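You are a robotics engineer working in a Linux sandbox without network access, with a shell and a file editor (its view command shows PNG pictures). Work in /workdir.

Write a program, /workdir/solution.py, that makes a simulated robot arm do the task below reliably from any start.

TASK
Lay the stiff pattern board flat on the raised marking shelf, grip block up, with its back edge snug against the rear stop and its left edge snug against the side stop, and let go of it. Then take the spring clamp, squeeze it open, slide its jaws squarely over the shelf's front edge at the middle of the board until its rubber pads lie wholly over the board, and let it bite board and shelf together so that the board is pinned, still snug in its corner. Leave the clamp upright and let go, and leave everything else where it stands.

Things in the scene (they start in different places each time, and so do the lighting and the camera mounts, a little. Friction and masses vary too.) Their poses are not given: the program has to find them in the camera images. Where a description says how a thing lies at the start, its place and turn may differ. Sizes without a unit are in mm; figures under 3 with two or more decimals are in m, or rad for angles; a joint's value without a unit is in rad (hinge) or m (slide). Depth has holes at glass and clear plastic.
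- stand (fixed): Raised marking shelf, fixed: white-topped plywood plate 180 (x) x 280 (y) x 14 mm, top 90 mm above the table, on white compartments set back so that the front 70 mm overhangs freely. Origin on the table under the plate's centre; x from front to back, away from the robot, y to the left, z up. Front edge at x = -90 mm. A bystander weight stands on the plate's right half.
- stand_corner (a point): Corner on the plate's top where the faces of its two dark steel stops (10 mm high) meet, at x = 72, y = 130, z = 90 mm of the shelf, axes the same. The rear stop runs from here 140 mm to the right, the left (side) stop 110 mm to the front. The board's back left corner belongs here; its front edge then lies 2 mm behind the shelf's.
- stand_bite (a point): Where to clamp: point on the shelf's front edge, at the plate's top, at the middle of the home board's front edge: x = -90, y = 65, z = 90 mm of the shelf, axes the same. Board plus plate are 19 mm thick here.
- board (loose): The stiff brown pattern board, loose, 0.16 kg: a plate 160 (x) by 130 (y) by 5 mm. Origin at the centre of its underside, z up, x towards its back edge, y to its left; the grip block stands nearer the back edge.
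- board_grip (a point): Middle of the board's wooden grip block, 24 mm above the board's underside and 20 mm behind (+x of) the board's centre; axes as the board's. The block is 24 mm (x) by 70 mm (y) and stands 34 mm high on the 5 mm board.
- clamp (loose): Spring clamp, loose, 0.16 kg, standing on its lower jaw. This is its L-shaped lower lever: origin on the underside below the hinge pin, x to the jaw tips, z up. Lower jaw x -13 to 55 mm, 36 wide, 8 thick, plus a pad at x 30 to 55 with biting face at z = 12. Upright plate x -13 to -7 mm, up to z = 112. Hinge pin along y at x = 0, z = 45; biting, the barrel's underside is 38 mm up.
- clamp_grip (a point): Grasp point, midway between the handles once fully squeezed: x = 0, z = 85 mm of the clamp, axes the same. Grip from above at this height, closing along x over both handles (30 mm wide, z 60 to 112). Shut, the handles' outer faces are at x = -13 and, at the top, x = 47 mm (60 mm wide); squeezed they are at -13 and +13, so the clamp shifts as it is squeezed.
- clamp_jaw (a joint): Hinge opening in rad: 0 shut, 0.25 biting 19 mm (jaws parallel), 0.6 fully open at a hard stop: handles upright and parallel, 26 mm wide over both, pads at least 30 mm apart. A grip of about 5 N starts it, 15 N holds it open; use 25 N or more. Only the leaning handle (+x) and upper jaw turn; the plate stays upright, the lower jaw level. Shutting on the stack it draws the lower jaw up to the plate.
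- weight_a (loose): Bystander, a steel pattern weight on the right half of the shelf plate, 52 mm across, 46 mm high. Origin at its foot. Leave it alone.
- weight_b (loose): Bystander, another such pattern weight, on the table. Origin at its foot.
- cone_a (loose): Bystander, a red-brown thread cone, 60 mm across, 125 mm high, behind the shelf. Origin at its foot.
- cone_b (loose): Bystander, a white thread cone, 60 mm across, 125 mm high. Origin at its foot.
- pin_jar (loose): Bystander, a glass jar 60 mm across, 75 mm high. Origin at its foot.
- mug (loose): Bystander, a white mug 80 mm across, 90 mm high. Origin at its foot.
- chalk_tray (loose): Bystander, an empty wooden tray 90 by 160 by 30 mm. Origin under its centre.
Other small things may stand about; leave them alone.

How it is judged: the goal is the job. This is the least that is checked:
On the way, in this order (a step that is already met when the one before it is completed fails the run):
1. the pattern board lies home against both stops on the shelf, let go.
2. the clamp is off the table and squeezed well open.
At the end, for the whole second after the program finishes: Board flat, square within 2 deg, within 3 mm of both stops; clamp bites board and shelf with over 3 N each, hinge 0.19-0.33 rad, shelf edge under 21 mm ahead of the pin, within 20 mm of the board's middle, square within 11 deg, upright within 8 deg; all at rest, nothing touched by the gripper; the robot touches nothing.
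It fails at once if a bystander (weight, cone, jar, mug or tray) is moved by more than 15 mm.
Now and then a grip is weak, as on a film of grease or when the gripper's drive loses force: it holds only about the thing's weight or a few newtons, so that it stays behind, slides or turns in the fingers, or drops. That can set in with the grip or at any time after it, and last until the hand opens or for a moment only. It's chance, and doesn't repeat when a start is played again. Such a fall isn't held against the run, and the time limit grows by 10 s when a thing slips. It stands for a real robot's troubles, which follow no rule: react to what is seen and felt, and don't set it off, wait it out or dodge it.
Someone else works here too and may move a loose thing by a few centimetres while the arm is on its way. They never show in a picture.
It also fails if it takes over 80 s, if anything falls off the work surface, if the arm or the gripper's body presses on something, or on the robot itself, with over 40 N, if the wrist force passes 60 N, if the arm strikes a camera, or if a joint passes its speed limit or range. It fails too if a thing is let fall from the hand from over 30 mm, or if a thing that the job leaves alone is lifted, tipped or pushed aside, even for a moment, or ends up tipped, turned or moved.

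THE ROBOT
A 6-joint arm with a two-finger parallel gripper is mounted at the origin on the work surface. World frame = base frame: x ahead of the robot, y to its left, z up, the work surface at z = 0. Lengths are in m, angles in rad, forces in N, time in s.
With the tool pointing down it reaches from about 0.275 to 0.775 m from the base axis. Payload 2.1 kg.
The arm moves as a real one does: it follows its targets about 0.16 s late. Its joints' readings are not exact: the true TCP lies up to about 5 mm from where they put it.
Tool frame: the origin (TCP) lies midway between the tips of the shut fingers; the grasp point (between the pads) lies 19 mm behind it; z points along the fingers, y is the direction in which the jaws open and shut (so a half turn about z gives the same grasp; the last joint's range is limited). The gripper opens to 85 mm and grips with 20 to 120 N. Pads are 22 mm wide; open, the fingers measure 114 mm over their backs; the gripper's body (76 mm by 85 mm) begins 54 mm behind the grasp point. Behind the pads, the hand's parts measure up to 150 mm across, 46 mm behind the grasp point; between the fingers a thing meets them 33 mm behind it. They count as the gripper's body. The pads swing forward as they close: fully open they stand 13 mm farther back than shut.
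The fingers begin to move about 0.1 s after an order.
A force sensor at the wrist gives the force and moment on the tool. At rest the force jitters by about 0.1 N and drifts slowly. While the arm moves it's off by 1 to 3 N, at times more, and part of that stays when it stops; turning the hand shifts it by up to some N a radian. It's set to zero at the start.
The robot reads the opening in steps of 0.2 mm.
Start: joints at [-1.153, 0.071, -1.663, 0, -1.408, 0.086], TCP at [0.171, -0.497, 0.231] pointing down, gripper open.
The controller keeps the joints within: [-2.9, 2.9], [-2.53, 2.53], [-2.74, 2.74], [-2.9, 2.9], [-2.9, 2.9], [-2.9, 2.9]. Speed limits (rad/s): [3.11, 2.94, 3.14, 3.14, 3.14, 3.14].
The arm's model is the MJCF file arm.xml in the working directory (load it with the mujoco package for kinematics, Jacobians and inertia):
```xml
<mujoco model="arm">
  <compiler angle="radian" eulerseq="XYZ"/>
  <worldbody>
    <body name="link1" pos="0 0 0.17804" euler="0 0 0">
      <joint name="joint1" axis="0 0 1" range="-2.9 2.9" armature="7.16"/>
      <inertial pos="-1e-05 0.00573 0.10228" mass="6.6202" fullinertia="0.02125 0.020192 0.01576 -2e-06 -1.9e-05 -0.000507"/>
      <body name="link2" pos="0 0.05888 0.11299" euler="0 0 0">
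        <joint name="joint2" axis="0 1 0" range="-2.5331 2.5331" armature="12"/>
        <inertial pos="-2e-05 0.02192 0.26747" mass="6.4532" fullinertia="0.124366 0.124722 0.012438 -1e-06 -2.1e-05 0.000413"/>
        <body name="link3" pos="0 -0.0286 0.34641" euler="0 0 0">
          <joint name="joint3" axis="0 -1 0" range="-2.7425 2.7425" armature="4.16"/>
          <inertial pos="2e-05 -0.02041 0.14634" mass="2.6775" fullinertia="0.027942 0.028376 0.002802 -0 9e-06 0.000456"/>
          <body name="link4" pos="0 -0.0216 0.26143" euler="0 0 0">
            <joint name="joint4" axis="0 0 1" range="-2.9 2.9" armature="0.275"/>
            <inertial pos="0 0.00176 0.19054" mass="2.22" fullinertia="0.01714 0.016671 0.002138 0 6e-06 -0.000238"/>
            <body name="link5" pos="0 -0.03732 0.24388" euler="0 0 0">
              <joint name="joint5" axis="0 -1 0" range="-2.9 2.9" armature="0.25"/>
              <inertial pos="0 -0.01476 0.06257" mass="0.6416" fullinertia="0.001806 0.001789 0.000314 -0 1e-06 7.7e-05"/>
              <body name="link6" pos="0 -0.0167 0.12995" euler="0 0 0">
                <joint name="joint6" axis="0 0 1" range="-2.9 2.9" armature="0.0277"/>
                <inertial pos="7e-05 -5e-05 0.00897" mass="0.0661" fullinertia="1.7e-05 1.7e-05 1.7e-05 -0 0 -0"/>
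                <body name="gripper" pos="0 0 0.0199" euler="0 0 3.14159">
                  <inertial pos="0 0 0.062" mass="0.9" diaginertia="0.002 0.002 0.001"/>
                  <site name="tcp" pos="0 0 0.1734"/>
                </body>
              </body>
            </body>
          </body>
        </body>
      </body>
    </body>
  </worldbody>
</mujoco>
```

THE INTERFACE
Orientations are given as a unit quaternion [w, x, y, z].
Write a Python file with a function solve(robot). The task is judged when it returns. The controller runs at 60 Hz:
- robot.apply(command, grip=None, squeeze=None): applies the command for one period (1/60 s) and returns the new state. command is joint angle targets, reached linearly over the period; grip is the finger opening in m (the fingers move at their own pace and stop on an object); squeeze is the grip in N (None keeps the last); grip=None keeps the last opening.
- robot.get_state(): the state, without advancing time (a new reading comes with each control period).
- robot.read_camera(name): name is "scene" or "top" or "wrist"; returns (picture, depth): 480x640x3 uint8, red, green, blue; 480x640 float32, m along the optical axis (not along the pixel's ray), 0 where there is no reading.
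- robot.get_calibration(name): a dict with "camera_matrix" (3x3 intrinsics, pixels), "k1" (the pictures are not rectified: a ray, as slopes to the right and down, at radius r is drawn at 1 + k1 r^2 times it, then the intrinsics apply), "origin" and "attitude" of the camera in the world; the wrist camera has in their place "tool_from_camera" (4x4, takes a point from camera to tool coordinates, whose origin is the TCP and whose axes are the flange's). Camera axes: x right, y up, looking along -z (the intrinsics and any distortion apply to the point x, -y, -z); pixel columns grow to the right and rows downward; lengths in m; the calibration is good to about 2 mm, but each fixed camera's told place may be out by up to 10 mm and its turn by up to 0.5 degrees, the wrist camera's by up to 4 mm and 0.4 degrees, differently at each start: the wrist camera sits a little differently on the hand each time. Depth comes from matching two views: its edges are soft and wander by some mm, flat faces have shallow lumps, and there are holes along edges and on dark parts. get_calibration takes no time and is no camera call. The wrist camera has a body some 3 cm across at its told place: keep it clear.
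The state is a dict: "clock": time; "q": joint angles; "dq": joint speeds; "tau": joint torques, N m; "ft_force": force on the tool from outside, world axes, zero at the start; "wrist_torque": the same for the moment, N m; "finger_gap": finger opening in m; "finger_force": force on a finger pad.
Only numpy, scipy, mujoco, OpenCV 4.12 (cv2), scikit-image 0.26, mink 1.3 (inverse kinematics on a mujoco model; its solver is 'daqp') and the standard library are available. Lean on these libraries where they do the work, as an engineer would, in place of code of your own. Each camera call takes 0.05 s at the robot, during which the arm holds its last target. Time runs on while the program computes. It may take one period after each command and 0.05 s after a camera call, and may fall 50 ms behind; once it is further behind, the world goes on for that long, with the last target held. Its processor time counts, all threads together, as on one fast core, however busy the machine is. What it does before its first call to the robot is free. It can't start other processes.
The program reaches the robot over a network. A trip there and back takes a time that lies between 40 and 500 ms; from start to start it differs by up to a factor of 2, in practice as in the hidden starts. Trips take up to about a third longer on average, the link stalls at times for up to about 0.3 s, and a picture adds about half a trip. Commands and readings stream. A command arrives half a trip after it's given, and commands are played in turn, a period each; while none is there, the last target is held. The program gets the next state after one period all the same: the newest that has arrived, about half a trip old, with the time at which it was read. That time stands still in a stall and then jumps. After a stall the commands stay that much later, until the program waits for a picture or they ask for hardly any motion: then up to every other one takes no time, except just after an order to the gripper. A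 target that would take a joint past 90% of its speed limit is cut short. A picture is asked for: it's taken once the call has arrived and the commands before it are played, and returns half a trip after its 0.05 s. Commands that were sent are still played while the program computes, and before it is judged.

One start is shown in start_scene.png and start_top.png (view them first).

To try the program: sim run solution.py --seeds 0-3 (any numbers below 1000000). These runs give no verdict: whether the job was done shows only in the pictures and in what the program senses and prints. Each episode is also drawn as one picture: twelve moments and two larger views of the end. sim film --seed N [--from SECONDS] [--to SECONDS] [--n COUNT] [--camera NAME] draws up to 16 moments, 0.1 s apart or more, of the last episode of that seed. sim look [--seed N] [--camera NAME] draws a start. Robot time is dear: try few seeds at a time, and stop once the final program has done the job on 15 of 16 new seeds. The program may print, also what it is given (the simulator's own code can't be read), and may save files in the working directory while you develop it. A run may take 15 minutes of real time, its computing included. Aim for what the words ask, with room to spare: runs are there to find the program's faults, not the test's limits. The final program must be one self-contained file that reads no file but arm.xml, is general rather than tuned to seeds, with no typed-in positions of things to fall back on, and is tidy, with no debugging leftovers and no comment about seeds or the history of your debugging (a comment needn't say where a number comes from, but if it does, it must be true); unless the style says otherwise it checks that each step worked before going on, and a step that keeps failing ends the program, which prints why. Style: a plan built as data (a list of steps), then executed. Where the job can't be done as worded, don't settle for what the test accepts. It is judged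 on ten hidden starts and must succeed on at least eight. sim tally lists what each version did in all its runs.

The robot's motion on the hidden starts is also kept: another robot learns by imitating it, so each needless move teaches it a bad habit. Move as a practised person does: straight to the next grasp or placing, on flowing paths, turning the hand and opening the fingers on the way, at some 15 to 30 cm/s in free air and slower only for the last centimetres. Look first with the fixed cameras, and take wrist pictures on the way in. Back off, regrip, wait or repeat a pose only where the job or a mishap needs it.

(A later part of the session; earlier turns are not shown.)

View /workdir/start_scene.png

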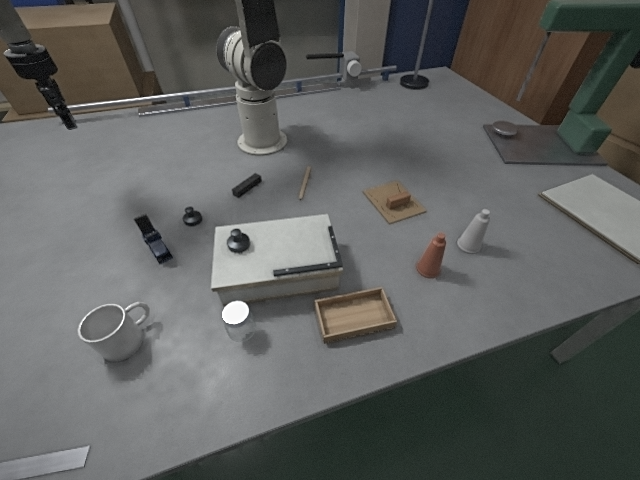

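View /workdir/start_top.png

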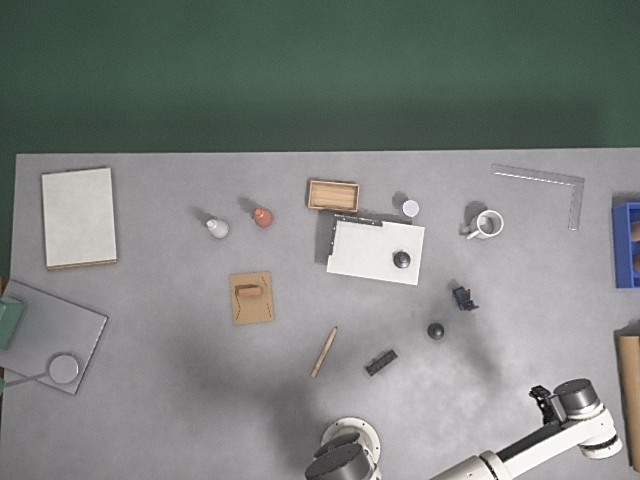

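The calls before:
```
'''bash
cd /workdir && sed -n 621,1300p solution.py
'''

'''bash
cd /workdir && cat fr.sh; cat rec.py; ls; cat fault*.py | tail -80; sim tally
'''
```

```text
JOINT_STEP = 0.02                           # the most a joint turns in one of a period's two IK steps
FINGER_LEAD = 4                             # periods by which the fingers answer sooner than the arm


def pad_setback(gap):
    """How far the pads stand back from where they are when shut."""
    return 0.0572 - np.sqrt(0.0575 ** 2 - (gap / 2 - 0.0055) ** 2)


def hand_parts(gap):
    """The hand as boxes (two opposite corners each): fingers, knuckles, body, camera."""
    fingers, knuckles = gap / 2 + 0.015, 0.062 + 0.16 * gap
    return np.array([[(-fingers, -0.012, pad_setback(gap)), (fingers, 0.012, 0.055)],
                     [(-knuckles, -0.020, 0.052), (knuckles, 0.020, 0.090)],
                     [(-0.043, -0.038, 0.073), (0.043, 0.038, 0.250)],
                     [(-0.018, 0.060, 0.125), (0.018, 0.100, 0.250)]])


def neutral_yaw(hand):
    """About the hand's yaw when the last joint is at zero and the hand is at this place."""
    return np.arctan2(hand[1, 3], hand[0, 3]) + 0.11 - np.pi / 2


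def wrist_angle(hand):
    return wrapped(neutral_yaw(hand) - coordinates(hand)[3])


def reachable(hand):
    overturn = abs(wrist_angle(hand)) + max(tilt(hand) - 0.35, 0) - WRIST_RANGE
    wrist = transform(hand, [0, 0, HAND_LENGTH + 0.06])
    return overturn < 0.1 and tilt(hand) < 1.0 and norm(wrist - SHOULDER) < ARM_SPAN


def within_wrist_range(hand):
    """The same pose, turned about the fingers as little as the last joint's range demands."""
    angle = wrist_angle(hand)
    return hand @ pose(yaw=angle - np.clip(angle, -WRIST_RANGE, WRIST_RANGE))


class Arm:
    def __init__(self, robot, model):
        self.robot = robot
        self.goal, self.probe = mink.Configuration(model), mink.Configuration(model)
        self.task = mink.FrameTask("tcp", "site", position_cost=1.0, orientation_cost=0.3)
        model.joint("joint3").range[1] = -0.2       # keep the elbow up
        self.limits = [mink.ConfigurationLimit(model, min_distance_from_limits=0.02)]
        self.state = robot.get_state()
        self.goal.update(self.state["q"])
        self.target = self.hand()
        self.grip, self.squeeze = self.gap, 40.0

    def hand(self):
        """Where the hand was at the latest reading."""
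        self.probe.update(self.state["q"])
        return self.probe.get_transform_frame_to_world("tcp", "site").as_matrix() @ TCP_FROM_HAND

    def lag(self):
        return norm(self.hand()[:3, 3] - self.target[:3, 3])

    @property
    def gap(self):
        return self.state["finger_gap"]

    @property
    def force(self):
        return np.asarray(self.state["ft_force"])

    def pushed(self, limit):
        """A test of whether the wrist force has changed by this much since now."""
        before = self.force
        return lambda: norm(self.force - before) > limit

    def command(self, target):
        self.task.set_target(mink.SE3.from_matrix(target @ TCP_FROM_HAND))
        for _ in range(2):
            change = mink.solve_ik(self.goal, [self.task], 1.0, "daqp", 1e-4, limits=self.limits)
            self.goal.integrate_inplace(change / max(1.0, np.abs(change).max() / JOINT_STEP), 1.0)
        self.target = target
        self.state = self.robot.apply(self.goal.q, self.grip, self.squeeze)

    def hold(self, seconds, until=lambda: False):
        for _ in range(round(seconds / PERIOD)):
            if until():
                break
            self.command(self.target)
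        return until()

    def follow(self, legs, blend=0.4, stop=lambda: False):
        """Flow through the (pose, speed) legs. Brakes and returns False if `stop` comes true."""
        poses = [self.target] + [leg[0] for leg in legs]
        knots = np.array([coordinates(T) for T in poses])
        knots[:, 3] = [neutral_yaw(T) - wrist_angle(T) for T in poses]
        steps = np.diff(knots, axis=0)
        lengths = np.maximum(norm(steps[:, :3], axis=1), TURN_RADIUS * norm(steps[:, 3:], axis=1))
        times = np.append(0, np.cumsum(lengths / [leg[1] for leg in legs]))
        ticks = np.arange(0, times[-1] + PERIOD, PERIOD)
        path = np.column_stack([np.interp(ticks, times, column) for column in knots.T])
        window = np.hanning(round(blend / PERIOD) + 2)[1:-1]
        path = np.pad(path, ((len(window) // 2,) * 2, (0, 0)), mode="edge")
        path = ndimage.convolve1d(path, window / window.sum(), axis=0, mode="nearest")
        for i, values in enumerate(path):
            self.command(pose(*values))
            if stop():
                stride = values - path[max(i - 1, 0)]
                for share in np.linspace(1, 0, 2 + int(norm(stride[:3]) / (0.5 * MM)))[1:-1]:
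                    values = values + share * stride
                    self.command(pose(*values))
                return False
        return True

    def move_with_fingers(self, poses, gaps):
        """Play a pose and a finger gap per period, so that they come about together."""
        for target, gap in zip(poses + poses[-1:] * FINGER_LEAD, gaps[:1] * FINGER_LEAD + gaps):
            self.grip = gap
            self.command(target)


def route(start, end, obstacles, box, held=np.eye(4), speed=FAST, margin=0.022):
    """Legs for the hand that take a load from start to end, over the obstacles in between.

    `box` is two opposite corners of the load, and `held` the hand, in the load's frame.
    """
    a, b = coordinates(start), coordinates(end)
    b[3] = a[3] + (neutral_yaw(end @ held) - wrist_angle(end @ held)
                   - neutral_yaw(start @ held) + wrist_angle(start @ held))
    low, high = np.asarray(box)
    profile = [(0.0, a[2]), (1.0, b[2]), (0.5, -1.0)]
    for share in np.linspace(0, 1, 8 + int(norm((b - a)[:2]) / 0.007)):
        xy = transform(inv(pose(*(a + share * (b - a))[:4])), obstacles)[:, :2]
        under = np.all((xy > low[:2] - margin) & (xy < high[:2] + margin), axis=1)
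        if under.any():
            profile.append((share, obstacles[under, 2].max() + 0.02 - low[2]))
    profile = np.array(profile)
    legs = []
    for share, z in sorted(map(tuple, profile[ConvexHull(profile).vertices])):
        on_line = a + share * (b - a)
        if z > on_line[2] + 0.002:
            legs.append((at_height(pose(*on_line), z) @ held, speed))
    return legs + [(end @ held, speed)]


def ease(seconds):
    return (1 - np.cos(np.linspace(0, np.pi, round(seconds / PERIOD)))) / 2


# ---------------------------------------------------------------------- the job

BOARD_HOME = pose(*(CORNER - BOARD_HALF), SHELF_TOP)        # in the shelf's frame
CLAMP_HOME = pose(-SHELF_HALF[0] - 0.011, BITE_Y, SHELF_UNDERSIDE - LOWER_PAD_Z)
CLAMP_READY = CLAMP_HOME @ pose(-0.065, 0, -0.003)
BOARD_GRASP = pose(BLOCK_X, 0, 0.013)                       # the hand, in the board's frame
BOARD_BOX = [(*-BOARD_HALF, 0.0), (*BOARD_HALF, BOARD_THICK)]
CLAMP_BOX = [(-HANDLE_X, -JAW_HALF, 0.0), (JAW_TIP, JAW_HALF, HANDLE_TOP)]
FINGER_BOX = [(-0.05, -0.012, 0.0), (0.05, 0.012, 0.05)]
ENGAGE = 0.033                      # how far the handles' tips reach up the pads
EMPTY, SPRUNG = 0.018, 0.033        # finger gaps: nothing held below, clamp not held open above
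SEARCH_HEIGHT = 0.22
ROOM = 0.005                        # the clearance that lets the hand go in at full pace
HALF_TURN = pose(yaw=np.pi)

# The hand in the clamp's frame, the finger gap to come in with, and the lean (None for a pinch).
Grasp = namedtuple("Grasp", "held opening lean")


class Job:
    """The robot, and what is known so far about where things are."""

    def __init__(self, robot):
        model = mujoco.MjModel.from_xml_path("arm.xml")
        self.robot, self.arm = robot, Arm(robot, model)
        self.start = self.arm.target
        self.top_lens = Lens(robot.get_calibration("top"))
        wrist = robot.get_calibration("wrist")
        self.wrist_lens, self.mount = Lens(wrist), TCP_FROM_HAND @ wrist["tool_from_camera"]
        self.shelf = self.board = self.clamp = self.obstacles = None
        self.view = None            # the latest wrist picture
        self.held = None            # the hand, in the frame of the thing it holds
        self.hinge = 0.0
        self.lost = False           # whether the thing to fetch has to be searched for

    def look(self, within=0.012):
        """Take a wrist picture once the readings, which lag, put the hand this near its target."""
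        arm = self.arm
        arm.hold(0.8, until=lambda: arm.lag() < within)
        picture, depth = self.robot.read_camera("wrist")
        arm.state = self.robot.get_state()
        arm.hold(0.4, until=lambda: arm.lag() < 0.003)
        hand = arm.hand()
        self.view = View(picture, depth, self.wrist_lens, hand @ self.mount, hand)
        return self.view

    def clutter(self):
        """Points (x, y, top) that a carried thing has to clear, the shelf included."""
        xs, ys = np.meshgrid(*(np.linspace(-half, half, 15) for half in SHELF_HALF))
        plate = np.column_stack([xs.ravel(), ys.ravel(), np.full(xs.size, STOP_TOP)])
        return np.vstack([self.obstacles, transform(at_height(levelled(self.shelf), 0), plate)])

    def reach(self, hand, also_clear=()):
        """Take the empty hand there, over the clutter and over the listed (pose, box) things."""
        tops = [transform(T, np.linspace(*box, 5) * [1, 1, 0] + [0, 0, box[1][2]]) for T, box in also_clear]
        start, legs = self.arm.target, []
        if tilt(start) > 0.05:
            legs = [(start @ pose(z=0.05), BRISK)]
            start = levelled(legs[0][0])
        self.arm.follow(legs + route(start, within_wrist_range(hand), np.vstack([self.clutter(), *tops]), FINGER_BOX))

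    def descend(self, grasp, approach, name, wary=False):
        """Go in along the fingers; if wary, slowly enough to stop in time on a touch."""
        arm = self.arm
        above = grasp @ pose(z=approach)
        legs = [(above, BRISK), (grasp @ pose(z=0.012), BRISK), (grasp, 0.08)]
        if tilt(grasp) > 0.45:
            legs.insert(0, (raised(above, 0.08), BRISK))
        if wary:
            arm.follow(legs[:-2], 0.3)
            legs = [(grasp, 0.022)]
        if not arm.follow(legs, 0.3, stop=arm.pushed(5 if wary else 10)):
            arm.follow([(above, BRISK)], 0.1)
            raise Mishap(f"the fingers met something on the way to the {name}")

    def lift_clear(self, thing, box, height):
        """Poses that lift a held thing, drawing it out first if it reaches under the shelf."""
        corners = transform(inv(self.shelf) @ thing, box_corners(box))
        outline = np.vstack([np.linspace(a, b, 8) for a, b in product(corners, corners)])
        room = SHELF_HALF + 0.004
        under = outline[np.all(np.abs(outline[:, :2]) < room, axis=1) & (outline[:, 2] < SHELF_UNDERSIDE - 0.01)]
        if not len(under):
            return [raised(thing, height)]
        exits = [(-room[0] - under[:, 0].max(), 0), (0, -room[1] - under[:, 1].max()),
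                 (0, room[1] - under[:, 1].min())]
        shift = np.array(min(exits, key=norm))
        out = pose(*self.shelf[:2, :2] @ shift * (1 + 0.006 / norm(shift)), 0.004) @ thing
        return [out, raised(out, height)]

    def lift_clamp(self, clamp):
        """The same for the clamp; a fallen one goes high enough to be swung about."""
        height = 0.02
        if tilt(clamp) > 0.5:
            clutter = self.clutter()
            near = norm(clutter[:, :2] - (clamp @ CLAMP_MIDDLE)[:2, 3], axis=1) < 0.15
            height += clutter[near, 2].max(initial=0.04)
        return self.lift_clear(clamp, CLAMP_BOX, height)

    def note_drop(self, last_seen):
        """About where a thing that left the fingers is: where it was, if it only stayed behind."""
        where = self.arm.hand() @ inv(self.held)
        shift = (where - last_seen)[:3, 3]
        self.lost = not (norm(shift[:2]) < 0.015 and shift[2] < 0.05)
        return where if self.lost else last_seen


def is_home(board, shelf, slack):
    """Whether the board lies flat and square, at most `slack` from each stop."""
    if board is None:
        return False
    off = inv(shelf @ BOARD_HOME) @ board
    x, y, z, yaw = coordinates(off)[:4]
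    print("  board off", (coordinates(off) * 1000).round(1))
    return (-slack < min(x, y) and max(x, y) < 0.005 and abs(z) < 0.004
            and abs(yaw) < np.radians(1.3) and tilt(off) < 0.025)


def survey(job):
    view = overhead_view(job.robot, job.top_lens)
    job.shelf = spot_shelf(view)
    job.board, job.clamp = spot_board(view), spot_clamp(view, job.shelf)
    job.obstacles = spot_obstacles(view, job.shelf, job.clamp)


def search(job, where, measure, spot, also_clear):
    """Look down on where a thing was lost; failing that, stand aside for the top camera."""
    for _ in range(2):
        job.reach(pose(*where[:2, 3], SEARCH_HEIGHT, coordinates(job.shelf)[3]), also_clear)
        found = measure(job.look())
        if found is not None:
            job.lost = False
            return found
        job.reach(job.start, also_clear)
        where = spot(overhead_view(job.robot, job.top_lens))
    raise Mishap("neither camera shows how it lies")


def find_board(job):
    job.arm.grip = 0.060
    clamp = [(job.clamp, CLAMP_BOX)]
    board = None
    if not job.lost and tilt(job.board) < 0.1:
        job.reach(levelled(raised(job.board @ BOARD_GRASP, 0.065)), clamp)
        board = measure_board(job.look())
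    if board is None:
        board = search(job, job.board, measure_board, spot_board, clamp)
    job.board = levelled(board) if tilt(board) < 0.03 else board


def grip_board(job):
    arm = job.arm
    job.descend(within_wrist_range(job.board @ BOARD_GRASP), 0.045, "board")
    job.held = BOARD_GRASP
    arm.grip, arm.squeeze = 0.0, 40.0
    arm.hold(1.2, until=lambda: arm.gap < 2 * BLOCK_HALF[0] + 0.003)
    if not arm.hold(0.15, until=lambda: arm.state["finger_force"] > 15) or not EMPTY < arm.gap < SPRUNG:
        arm.grip = 0.060
        arm.hold(1.0, until=lambda: arm.gap > SPRUNG)
        raise Mishap("the fingers have no firm hold of the grip block")


def carry_board(job):
    """Bring the board over its place, a little short of both stops so that they stay in view."""
    arm = job.arm
    board = arm.target @ inv(job.held)
    hover = job.shelf @ BOARD_HOME @ pose(-0.026, -0.012, 0.028)
    lifts = job.lift_clear(board, BOARD_BOX, 0.035 + 0.1 * np.sin(tilt(board)))
    if norm((hover - board)[:2, 3]) < 0.05 and tilt(board) < 0.1:
        legs = [(at_height(board, hover[2, 3]) @ job.held, BRISK), (hover @ job.held, BRISK)]
    else:
        clutter = np.vstack([job.clutter(), transform(job.clamp, CLAMP.corners.reshape(-1, 3))])
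        legs = [(T @ job.held, BRISK) for T in lifts]
        legs += route(levelled(lifts[-1]), hover, clutter, BOARD_BOX, job.held)
    if not arm.follow(legs, stop=lambda: arm.gap < EMPTY):
        job.board = job.note_drop(job.board)
        raise Mishap("the board slipped out of the fingers")


def seat_board(job):
    """Measure board and shelf in one picture, lower the board and press it into the corner."""
< truncated lines 326-388 >
...e_edge(job):
    """Whether the clamp, as last seen, hangs on the shelf's front edge."""
    off = inv(job.shelf @ CLAMP_HOME) @ job.clamp
    return -0.05 < off[0, 3] < 0.03 and abs(off[2, 3]) < 0.025 and tilt(off) < 0.6


def find_clamp(job):
    if job.hinge > 0 and not job.lost:
        return
    job.arm.grip = 0.082
    board = [(job.board @ pose(BLOCK_X), [(*-BLOCK_HALF, 0), (*BLOCK_HALF, BOARD_THICK + BLOCK_HEIGHT)])]

    def measure(view):
        fit = measure_loose_clamp(view, job.shelf)
        if fit is None or fit.error > 1.2 * MM:
            hanging = track_clamp(view, job.shelf, job.shelf @ CLAMP_HOME, HINGE_BITING)
            if hanging is not None and hanging.hinge > 0.08 and (fit is None or hanging.error < fit.error):
                return hanging
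        return fit

    fit = None
    if not job.lost and tilt(job.clamp) < 0.1:
        job.reach(levelled(job.clamp) @ pose(0.035, 0, 0.145), board + [(job.clamp, CLAMP_BOX)])
        fit = measure(job.look())
    if fit is None:
        fit = search(job, job.clamp @ CLAMP_MIDDLE, measure, lambda view: spot_clamp(view, job.shelf), board)
    print("  clamp", round(fit.error * 1000, 2), coordinates(fit.pose).round(3), round(fit.hinge, 2))
    job.clamp, job.hinge = levelled(fit.pose) if tilt(fit.pose) < 0.03 else fit.pose, fit.hinge


def clearest(job, grasps):
    """The first of these grasps on the clamp that leaves the hand room, else the one with most.

    Returns it with that room, as judged from the latest wrist picture.
    """
    view = job.view
    points = view.xyz[::4, ::4][(view.crisp() & view.off_the_fingers())[::4, ::4]].astype(float)
    points = points[points[:, 2] > job.shelf[2, 3] + 0.005]
    points = points[norm(transform(inv(job.clamp @ CLAMP_MIDDLE), points), axis=1) < 0.25]
    points = points[CLAMP.misfit(job.clamp, job.hinge, points, np.zeros(len(points))) > 0.007]
    best = (-np.inf, None)
    for grasp in grasps:
        hand, parts = job.clamp @ grasp.held, hand_parts(grasp.opening)
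        if not reachable(hand):
            continue
        local = transform(inv(hand), points)[:, None]
        outside = np.maximum(parts[:, 0] - local, local - parts[:, 1]).max(axis=2).min(axis=1)
        lowest = transform(hand, np.vstack([box_corners(part) for part in parts]))[:, 2].min()
        room = min([lowest - job.shelf[2, 3] + 0.003, *np.sort(outside)[2:3]])
        if room > ROOM:
            return room, grasp
        best = max(best, (room, grasp), key=lambda option: option[0])
    return best


def squeezing_grasps(clamp, hinge):
    """Grasps over both handles: from above, or slantwise if the clamp lies on its side."""
    if tilt(clamp) < 0.7:
        return [Grasp(astride(hinge, lean)[0] @ flip, opening, lean) for flip in (pose(), HALF_TURN)
                for lean, opening in ((1.0, 0.082), (0.7, 0.078), (0.3, 0.074))]
    side, pad = -np.sign(clamp[2, 1]), pose(z=0.014)
    camera_up = pose() if side < 0 else HALF_TURN
    return [Grasp(astride(hinge)[0] @ pad @ pose(roll=side * roll) @ inv(pad) @ camera_up @ flip, 0.080, 1.0)
            for flip in (pose(), HALF_TURN) for roll in (0.8, 1.0)]


def pinching_grasps(clamp):
    """Grasps on one handle, by its faces or its edges; first those that can stand the clamp up."""
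    fixed = pose(-0.010, 0, 0.098)
    leaning = hinged(-HINGE_OPEN) @ pose(0.010, 0, 0.098)
    grasps = []
    for slant, flip in product((0, 0.5, -0.5, 0.85, -0.85, 1.5, -1.5), (pose(), HALF_TURN)):
        on_pads = pose(z=-0.011) @ flip
        grasps.append(Grasp(fixed @ pose(roll=slant) @ on_pads, 0.026, None))
        handle = pose(*leaning[:3, 3]) if slant > 0 else fixed
        if abs(slant) > 0.6:
            grasps.append(Grasp(handle @ pose(pitch=slant) @ pose(yaw=np.pi / 2) @ on_pads, 0.052, None))
    return sorted(grasps, key=lambda grasp: (abs(grasp.held[2, 2]) < 0.3, round(tilt(clamp @ grasp.held), 1),
                                             abs(wrist_angle(clamp @ grasp.held) + 1.0)))


def free_spot(job, near, extra_room):
    """The nearest place on the table, in easy reach, with room for the clamp and the hand."""
    steps = np.arange(-0.24, 0.25, 0.015)
    spots = near + np.array(list(product(steps, steps)))
    clutter = job.clutter()
    room = np.minimum(cKDTree(clutter[:, :2]).query(spots)[0] - 0.055,
                      cKDTree(clutter[clutter[:, 2] > 0.08, :2]).query(spots)[0] - 0.085)
    awkward = (np.abs(norm(spots, axis=1) - 0.5) > 0.16) | (spots[:, 0] < 0.2)
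    return spots[np.argmin(norm(spots - near, axis=1) + 10 * np.maximum(extra_room - room, 0) + awkward)]


def righted(job, clamp, held, spot):
    """Where to leave a fallen clamp: upright if the arm can, else turned for a slantwise grasp."""
    floor, outwards = job.shelf[2, 3], np.arctan2(spot[1], spot[0])
    options = [pose(*spot, floor, outwards + turn) @ pose(-CLAMP_MIDDLE[0, 3]) for turn in (0, 0.8, -0.8, 1.6, -1.6)]
    lying = pose(*-(clamp @ CLAMP_MIDDLE)[:3, 3]) @ clamp
    lying = raised(lying, floor - transform(lying, CLAMP.corners)[..., 2].min())
    handles = np.arctan2(clamp[1, 2], clamp[0, 2])
    sideways = [pose(*spot, yaw=outwards + turn - handles) @ lying for turn in (np.pi / 2, -np.pi / 2)]
    options += sorted(sideways, key=lambda T: -T[0, 0])
    return next((T for T in options if reachable(T @ held)), options[-1])


def put_clamp_down(job, clamp, pinched=None):
    """Set the held clamp, now at this pose, on the nearest free spot of the table and let go."""
    arm = job.arm
    held, fallen = inv(clamp) @ arm.target, tilt(clamp) > 0.5
    spot = free_spot(job, (clamp @ CLAMP_MIDDLE)[:2, 3], 0.025 * fallen)
    if fallen:
        stand = righted(job, clamp, held, spot)
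        legs = [(at_height(stand, clamp[2, 3]) @ held, BRISK), (raised(stand, 0.018) @ held, BRISK)]
    else:
        start = uprighted(clamp)
        stand = pose(*spot, job.shelf[2, 3], coordinates(start)[3]) @ pose(-CLAMP_MIDDLE[0, 3])
        legs = route(start, raised(stand, 0.018), job.clutter(), CLAMP_BOX, held, BRISK, 0.012)
    job.lost = not arm.follow(legs, stop=lambda: arm.gap < (0.003 if pinched else EMPTY))
    if not job.lost:
        arm.follow([(raised(stand, -0.002) @ held, 0.025)], 0.2, stop=arm.pushed(4))
    job.clamp, job.hinge = arm.hand() @ inv(held) if job.lost else stand, 0.0
    if not pinched and EMPTY < arm.gap < SPRUNG:
        ease_handles(arm, arm.target @ inv(held), held, HINGE_OPEN, 0.0)
    arm.grip = pinched.opening if pinched else 0.082
    arm.hold(1.2, until=lambda: arm.gap > arm.grip - 0.012)
    arm.follow([(arm.target @ pose(z=0.04), BRISK)], 0.3)


def move_clamp_clear(job, grasp):
    """Pinch a clamp whose handles cannot be straddled where it is, and stand it on a free spot."""
    arm = job.arm
    arm.grip, arm.squeeze = 0.0, 70.0
    arm.hold(1.2, until=lambda: arm.state["finger_force"] > 30)
    lifts = job.lift_clamp(job.clamp)
    arm.follow([(T @ grasp.held, 0.10) for T in lifts])
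    put_clamp_down(job, lifts[-1], pinched=grasp)


def ease_handles(arm, clamp, held, start, end, lean=1.0, lift=0.0, seconds=0.7):
    """Work the handles from one hinge angle to another while the lower jaw keeps its place."""
    offset = inv(astride(start, lean)[0]) @ held
    poses, gaps = [], []
    for share in ease(seconds):
        hand, gap = astride(start + share * (end - start), lean)
        poses.append(raised(clamp @ hand @ offset, share * lift))
        gaps.append(gap + (0.002 * share if end < start else -0.002))
    arm.move_with_fingers(poses, gaps)
    return inv(raised(clamp, lift)) @ poses[-1]


def squeeze_clamp(job):
    arm = job.arm
    room, grasp = clearest(job, squeezing_grasps(job.clamp, job.hinge))
    if room < MM and not on_the_edge(job):
        room, grasp = max((room, grasp), clearest(job, pinching_grasps(job.clamp)), key=lambda option: option[0])
    print("  room", room, grasp and grasp[1:])
    if room < -ROOM:
        raise Mishap("the hand has no room to get at the clamp")
    hand = within_wrist_range(job.clamp @ grasp.held)
    arm.grip = grasp.opening
    job.descend(hand, 0.06 if grasp.lean else 0.04, "clamp", wary=room < ROOM)
    if grasp.lean is None:
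        move_clamp_clear(job, grasp)
        raise Mishap("the clamp first had to be stood on a free spot")
    arm.grip, arm.squeeze = astride(job.hinge, grasp.lean)[1] - 0.002, 35.0
    arm.hold(0.15)
    clamp, lift = hand @ inv(grasp.held), -0.003 if on_the_edge(job) else 0.012
    job.held = ease_handles(arm, clamp, grasp.held, job.hinge, HINGE_OPEN, grasp.lean, lift)
    job.clamp, arm.grip = raised(clamp, lift), 0.0
    arm.hold(0.7, until=lambda: arm.gap < SPRUNG)
    check_hold(job)


def check_hold(job):
    """Raise a mishap, with the hand freed, unless the clamp is still held open."""
    arm = job.arm
    if arm.gap < EMPTY:
        job.clamp, job.hinge = job.note_drop(job.clamp), 0.0
        raise Mishap("the clamp slipped out of the fingers", find_clamp)
    if arm.gap > SPRUNG:
        hinges = np.linspace(HINGE_OPEN, 0, 13)
        hinge = np.interp(arm.gap, [astride(h)[1] for h in hinges], hinges)
        job.clamp = arm.target @ inv(job.held)
        if on_the_edge(job) and (inv(job.shelf @ CLAMP_HOME) @ job.clamp)[0, 3] > -0.04:
            raise Mishap("the grip gave way with the jaws on the shelf", inspect)
        put_clamp_down(job, job.clamp @ astride(HINGE_OPEN)[0] @ inv(astride(hinge)[0]))
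        raise Mishap("the grip does not hold the clamp open", find_clamp)


def carry_clamp(job):
    """Bring the open clamp in front of the board's middle, going round the shelf."""
    arm = job.arm
    clamp, shelf = arm.target @ inv(job.held), levelled(job.shelf)
    ready = shelf @ CLAMP_READY
    if on_the_edge(job):
        legs = [(clamp @ pose(-0.03) @ job.held, 0.06), (ready @ job.held, 0.08)]
    else:
        lifts = job.lift_clamp(clamp)
        x, y, z, yaw = coordinates(inv(shelf) @ uprighted(lifts[-1]))[:4]
        if tilt(clamp) > 0.5:
            x, y, yaw = *(inv(shelf) @ lifts[-1] @ job.held)[:2, 3], 0.0
        stations = [shelf @ pose(x, y, z, yaw), ready]
        if x > CLAMP_READY[0, 3] + 0.01 and abs(y) > SHELF_HALF[1]:
            beside = np.sign(y) * min(abs(y), SHELF_HALF[1] + 0.05)
            stations.insert(1, shelf @ pose(CLAMP_READY[0, 3] - 0.01, beside, CLAMP_READY[2, 3], yaw / 2))
        legs = [(T @ job.held, BRISK) for T in lifts]
        if tilt(clamp) > 0.5:
            legs.append((stations[0] @ job.held, BRISK))
        for start, end in zip(stations, stations[1:]):
            legs += route(start, end, job.clutter(), CLAMP_BOX, job.held, 0.25, 0.012)
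    arm.follow(legs, stop=lambda: not EMPTY < arm.gap < SPRUNG)
    check_hold(job)
    if not np.allclose(arm.target, legs[-1][0], atol=MM):
        job.clamp = arm.target @ inv(job.held)
        raise Mishap("the grip on the clamp faltered", carry_clamp)


def slide_clamp_on(job):
    """Measure clamp and board in one picture, and slide the jaws over the shelf's edge."""
    arm = job.arm
    view = job.look(within=0.005)
    check_hold(job)
    expected = view.hand @ inv(job.held)
    fit = track_clamp(view, job.shelf, expected, HINGE_OPEN, hinge_known=True)
    if fit is None:
        put_clamp_down(job, expected)
        raise Mishap("the clamp does not hang in the fingers as it should", find_clamp)
    slip = inv(expected) @ fit.pose
    print("  in hand", round(fit.error * 1000, 2), (coordinates(slip) * 1000).round(1), round(fit.hinge, 3))
    if tilt(slip) > 0.25 or transform(slip, [0, 0, HANDLE_TOP])[2] < HANDLE_TOP - 0.019:
        put_clamp_down(job, fit.pose)
        raise Mishap("the clamp has shifted in the fingers", find_clamp)
    board = track_board(view, job.shelf @ BOARD_HOME, (0.005, 0.003))
    if not is_home(board, job.shelf, 4 * MM):
        put_clamp_down(job, fit.pose)
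        raise Mishap("the board is no longer in its corner", find_board)

    job.held = inv(fit.pose) @ view.hand
    seen = board @ inv(BOARD_HOME) @ CLAMP_HOME
    home = pose(*(seen - job.shelf @ CLAMP_HOME)[:3, 3]) @ job.shelf @ CLAMP_HOME
    path = [((-0.050, -0.004), 0.06), ((-0.037, -0.004), 0.025), ((-0.010, -0.004), 0.06), ((0.0, -0.0015), SLOW)]
    bumped = arm.pushed(6)
    legs = [(home @ pose(x, 0, z) @ job.held, speed) for (x, z), speed in path]
    if not arm.follow(legs, 0.3, stop=lambda: bumped() or not EMPTY < arm.gap < SPRUNG):
        if EMPTY < arm.gap < SPRUNG or (inv(home) @ arm.hand() @ inv(job.held))[0, 3] < -0.04:
            arm.follow([(home @ inv(CLAMP_HOME) @ CLAMP_READY @ job.held, 0.08)], 0.1,
                       stop=lambda: arm.gap < EMPTY)
        check_hold(job)
        raise Mishap("the jaws caught on something")


def release_clamp(job):
    """Let the jaws shut with the lower one kept in place, so that the board is not dragged."""
    arm = job.arm
    ease_handles(arm, arm.target @ inv(job.held), job.held, HINGE_OPEN, HINGE_BITING, seconds=0.6)


def inspect(job):
    """Open the fingers, draw them off the handles, and check the whole result."""
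    arm = job.arm
    arm.grip = 0.076
    arm.hold(1.2, until=lambda: arm.gap > 0.056)
    off = arm.target @ pose(z=0.045)
    arm.follow([(off, BRISK), (levelled(at_height(off, job.shelf[2, 3] + 0.21)), BRISK)])
    view = job.look(within=0.003)
    home = job.shelf @ CLAMP_HOME
    fit = track_clamp(view, job.shelf, home, HINGE_BITING)
    if fit is None:
        job.clamp, job.hinge, job.lost = job.shelf @ CLAMP_READY, 0.0, True
        raise Mishap("the clamp is not on the shelf's edge")
    job.clamp, job.hinge = fit.pose, float(np.clip(fit.hinge, 0.05, HINGE_OPEN))
    off = inv(home) @ fit.pose
    print("  clamp off", round(fit.error * 1000, 2), (coordinates(off) * 1000).round(1), round(fit.hinge, 3))
    x, y, z, yaw = coordinates(off)[:4]
    if not (x > -0.007 and abs(y) < 0.014 and abs(z) < 0.005 and abs(yaw) < np.radians(7)
            and tilt(off) < np.radians(6) and abs(fit.hinge - HINGE_BITING) < 0.09):
        raise Mishap("the clamp does not bite squarely and deep enough")
    if not is_home(track_board(view, job.shelf @ BOARD_HOME), track_shelf(view, job.shelf), 2.2 * MM):
        raise Mishap("the board has left its corner under the clamp")


Step = namedtuple("Step", "name action retry_from")

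PLAN = [
    Step("survey the table", survey, survey),
    Step("find the board", find_board, find_board),
    Step("grip the board", grip_board, find_board),
    Step("carry the board to the shelf", carry_board, find_board),
    Step("seat the board in the corner", seat_board, carry_board),
    Step("let go of the board and check it", release_board, find_board),
    Step("find the clamp", find_clamp, find_clamp),
    Step("squeeze the clamp open", squeeze_clamp, find_clamp),
    Step("carry the clamp to the shelf", carry_clamp, find_clamp),
    Step("slide the jaws over the edge", slide_clamp_on, slide_clamp_on),
```

```text
#!/bin/bash
# fr.sh seeds step delay kind
(cat solution.py rec.py; sed "s/__FAULT__/('$2',$3,'$4')/" inj.py) > fault.py; sim run fault.py --seeds $1


import pickle, traceback, os
class Rec:
    def __init__(s,r): s.r=r; s.log=[]; s.pics=[]
    def get_state(s): return s.r.get_state()
    def get_calibration(s,n): return s.r.get_calibration(n)
    def apply(s,q,g=None,sq=None):
        st=s.r.apply(q,g,sq); s.log.append((np.array(q),g,sq,st)); return st
    def read_camera(s,n):
        a=s.r.get_state(); im=s.r.read_camera(n); s.pics.append((n,im,s.r.get_calibration(n),a,s.r.get_state(),len(s.log))); return im
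_solve=solve
def solve(robot):
    r=Rec(robot)
    try: _solve(r)
    except BaseException: print(traceback.format_exc())
    name=f'data/r{os.getpid()}.pkl'; print('saved',name)
    pickle.dump((r.log,r.pics),open(name,'wb'))
np.set_printoptions(suppress=True,linewidth=160)
arm.xml
core.py
cur.py
data
dev.py
ed.py
ex1.py
fault.py
fr.sh
grab.py
h.py
inj.py
lg.py
p1.py
p2.py
pics
rec.py
solution.py
start_scene.png
start_top.png
t1.py
t10.py
t11.py
t12.py
t13.py
t14.py
t15.py
t16.py
t2.py
t3.py
t4.py
t5.py
t6.py
t7.py
t8.py
t9.py
v1.py
    Step("let go of the board and check it", release_board, find_board),
    Step("find the clamp", find_clamp, find_clamp),
    Step("squeeze the clamp open", squeeze_clamp, find_clamp),
    Step("carry the clamp to the shelf", carry_clamp, find_clamp),
    Step("slide the jaws over the edge", slide_clamp_on, slide_clamp_on),
    Step("let the clamp bite", release_clamp, inspect),
    Step("let go and check the result", inspect, find_clamp),
]
MAX_FAILURES = 4


def solve(robot):
    job = Job(robot)
    actions = [step.action for step in PLAN]
    failures, index = Counter(), 0
    while index < len(PLAN):
        step = PLAN[index]
        try:
            step.action(job)
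            index += 1
        except Mishap as mishap:
            print(f"{job.arm.state['clock']:.1f} s, {step.name}: {mishap}")
            failures[step] += 1
            if failures[step] >= MAX_FAILURES:
                print(f"Giving up: '{step.name}' failed {MAX_FAILURES} times.")
                return
            index = actions.index(mishap.resume or step.retry_from)
    print(f"{job.arm.state['clock']:.1f} s: the board is pinned in its corner.")


import pickle, traceback, os
class Rec:
    def __init__(s,r): s.r=r; s.log=[]; s.pics=[]
    def get_state(s): return s.r.get_state()
    def get_calibration(s,n): return s.r.get_calibration(n)
    def apply(s,q,g=None,sq=None):
        st=s.r.apply(q,g,sq); s.log.append((np.array(q),g,sq,st)); return st
    def read_camera(s,n):
        a=s.r.get_state(); im=s.r.read_camera(n); s.pics.append((n,im,s.r.get_calibration(n),a,s.r.get_state(),len(s.log))); return im
_solve=solve
def solve(robot):
    r=Rec(robot)
    try: _solve(r)
    except BaseException: print(traceback.format_exc())
    name=f'data/r{os.getpid()}.pkl'; print('saved',name)
    pickle.dump((r.log,r.pics),open(name,'wb'))
np.set_printoptions(suppress=True,linewidth=160)


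_fault = ('carry_clamp',0.9,'drop')
class Inj:
    """kind 'drop': open the fingers briefly; 'weak': hold them at a wide gap until the program opens them."""
    def __init__(s,r): s.r=r; s.n=None; s.done=False
    def __getattr__(s,k): return getattr(s.r,k)
    def apply(s,q,g=None,sq=None):
        step,delay,kind=_fault
        if s.n is None and _now[0]==step: s.n=0
        if s.n is not None and not s.done:
            s.n+=1; t=s.n/60-delay
            if t>0:
                if kind=='drop':
                    if t<(0.25 if 'board' in step else 0.32): g=0.08
                    else: s.done=True
                elif g>0.065: s.done=True
                else: g=0.062
        return s.r.apply(q,g,sq)
_now=[None]
def _wrap(step):
    def run(job): _now[0]=step.action.__name__; step.action(job)
    return run
import sys
def _trace(robot):
    orig=Arm.command
    def cmd(self,t):
        f=sys._getframe()
        while f.f_back.f_code.co_name!='solve': f=f.f_back
        _now[0]=f.f_code.co_name; orig(self,t)
    Arm.command=cmd
    _plain(Inj(robot))
_plain=_solve; _solve=_trace
version 1, grab.py: 6 runs, on seeds 0-5; peak wrist force 0 N, highest fall 0 mm, largest shift of a thing to be left alone 0 mm
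version 2, ex1.py: 2 runs, on seeds 0-1; peak wrist force 1 N, highest fall 0 mm, largest shift of a thing to be left alone 0 mm
version 3, dev.py: 2 runs, on seeds 0-1; peak wrist force 63 N, highest fall 0 mm, largest shift of a thing to be left alone 0 mm
version 4, dev.py: 1 runs, on seeds 1; peak wrist force 26 N, highest fall 0 mm, largest shift of a thing to be left alone 0 mm
version 5, dev.py: 2 runs, on seeds 1; peak wrist force 11 N, highest fall 0 mm, largest shift of a thing to be left alone 0 mm
version 6, dev.py: 4 runs, on seeds 0-3; peak wrist force 27 N, highest fall 0 mm, largest shift of a thing to be left alone 0 mm
version 7, dev.py: 4 runs, on seeds 10-11,14-15; peak wrist force 30 N, highest fall 0 mm, largest shift of a thing to be left alone 0 mm
version 8, fault.py: 3 runs, on seeds 12,16-17; peak wrist force 63 N, highest fall 54 mm, largest shift of a thing to be left alone 1 mm
version 9, fault.py: 2 runs, on seeds 13,18; peak wrist force 16 N, highest fall 6 mm, largest shift of a thing to be left alone 0 mm
version 10, fault.py: 4 runs, on seeds 16-17,19-20; peak wrist force 18 N, highest fall 47 mm, largest shift of a thing to be left alone 2 mm
version 11, fault.py: 4 runs, on seeds 16,21-23; peak wrist force 34 N, highest fall 59 mm, largest shift of a thing to be left alone 45 mm
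The program as it stands hasn't run.
```

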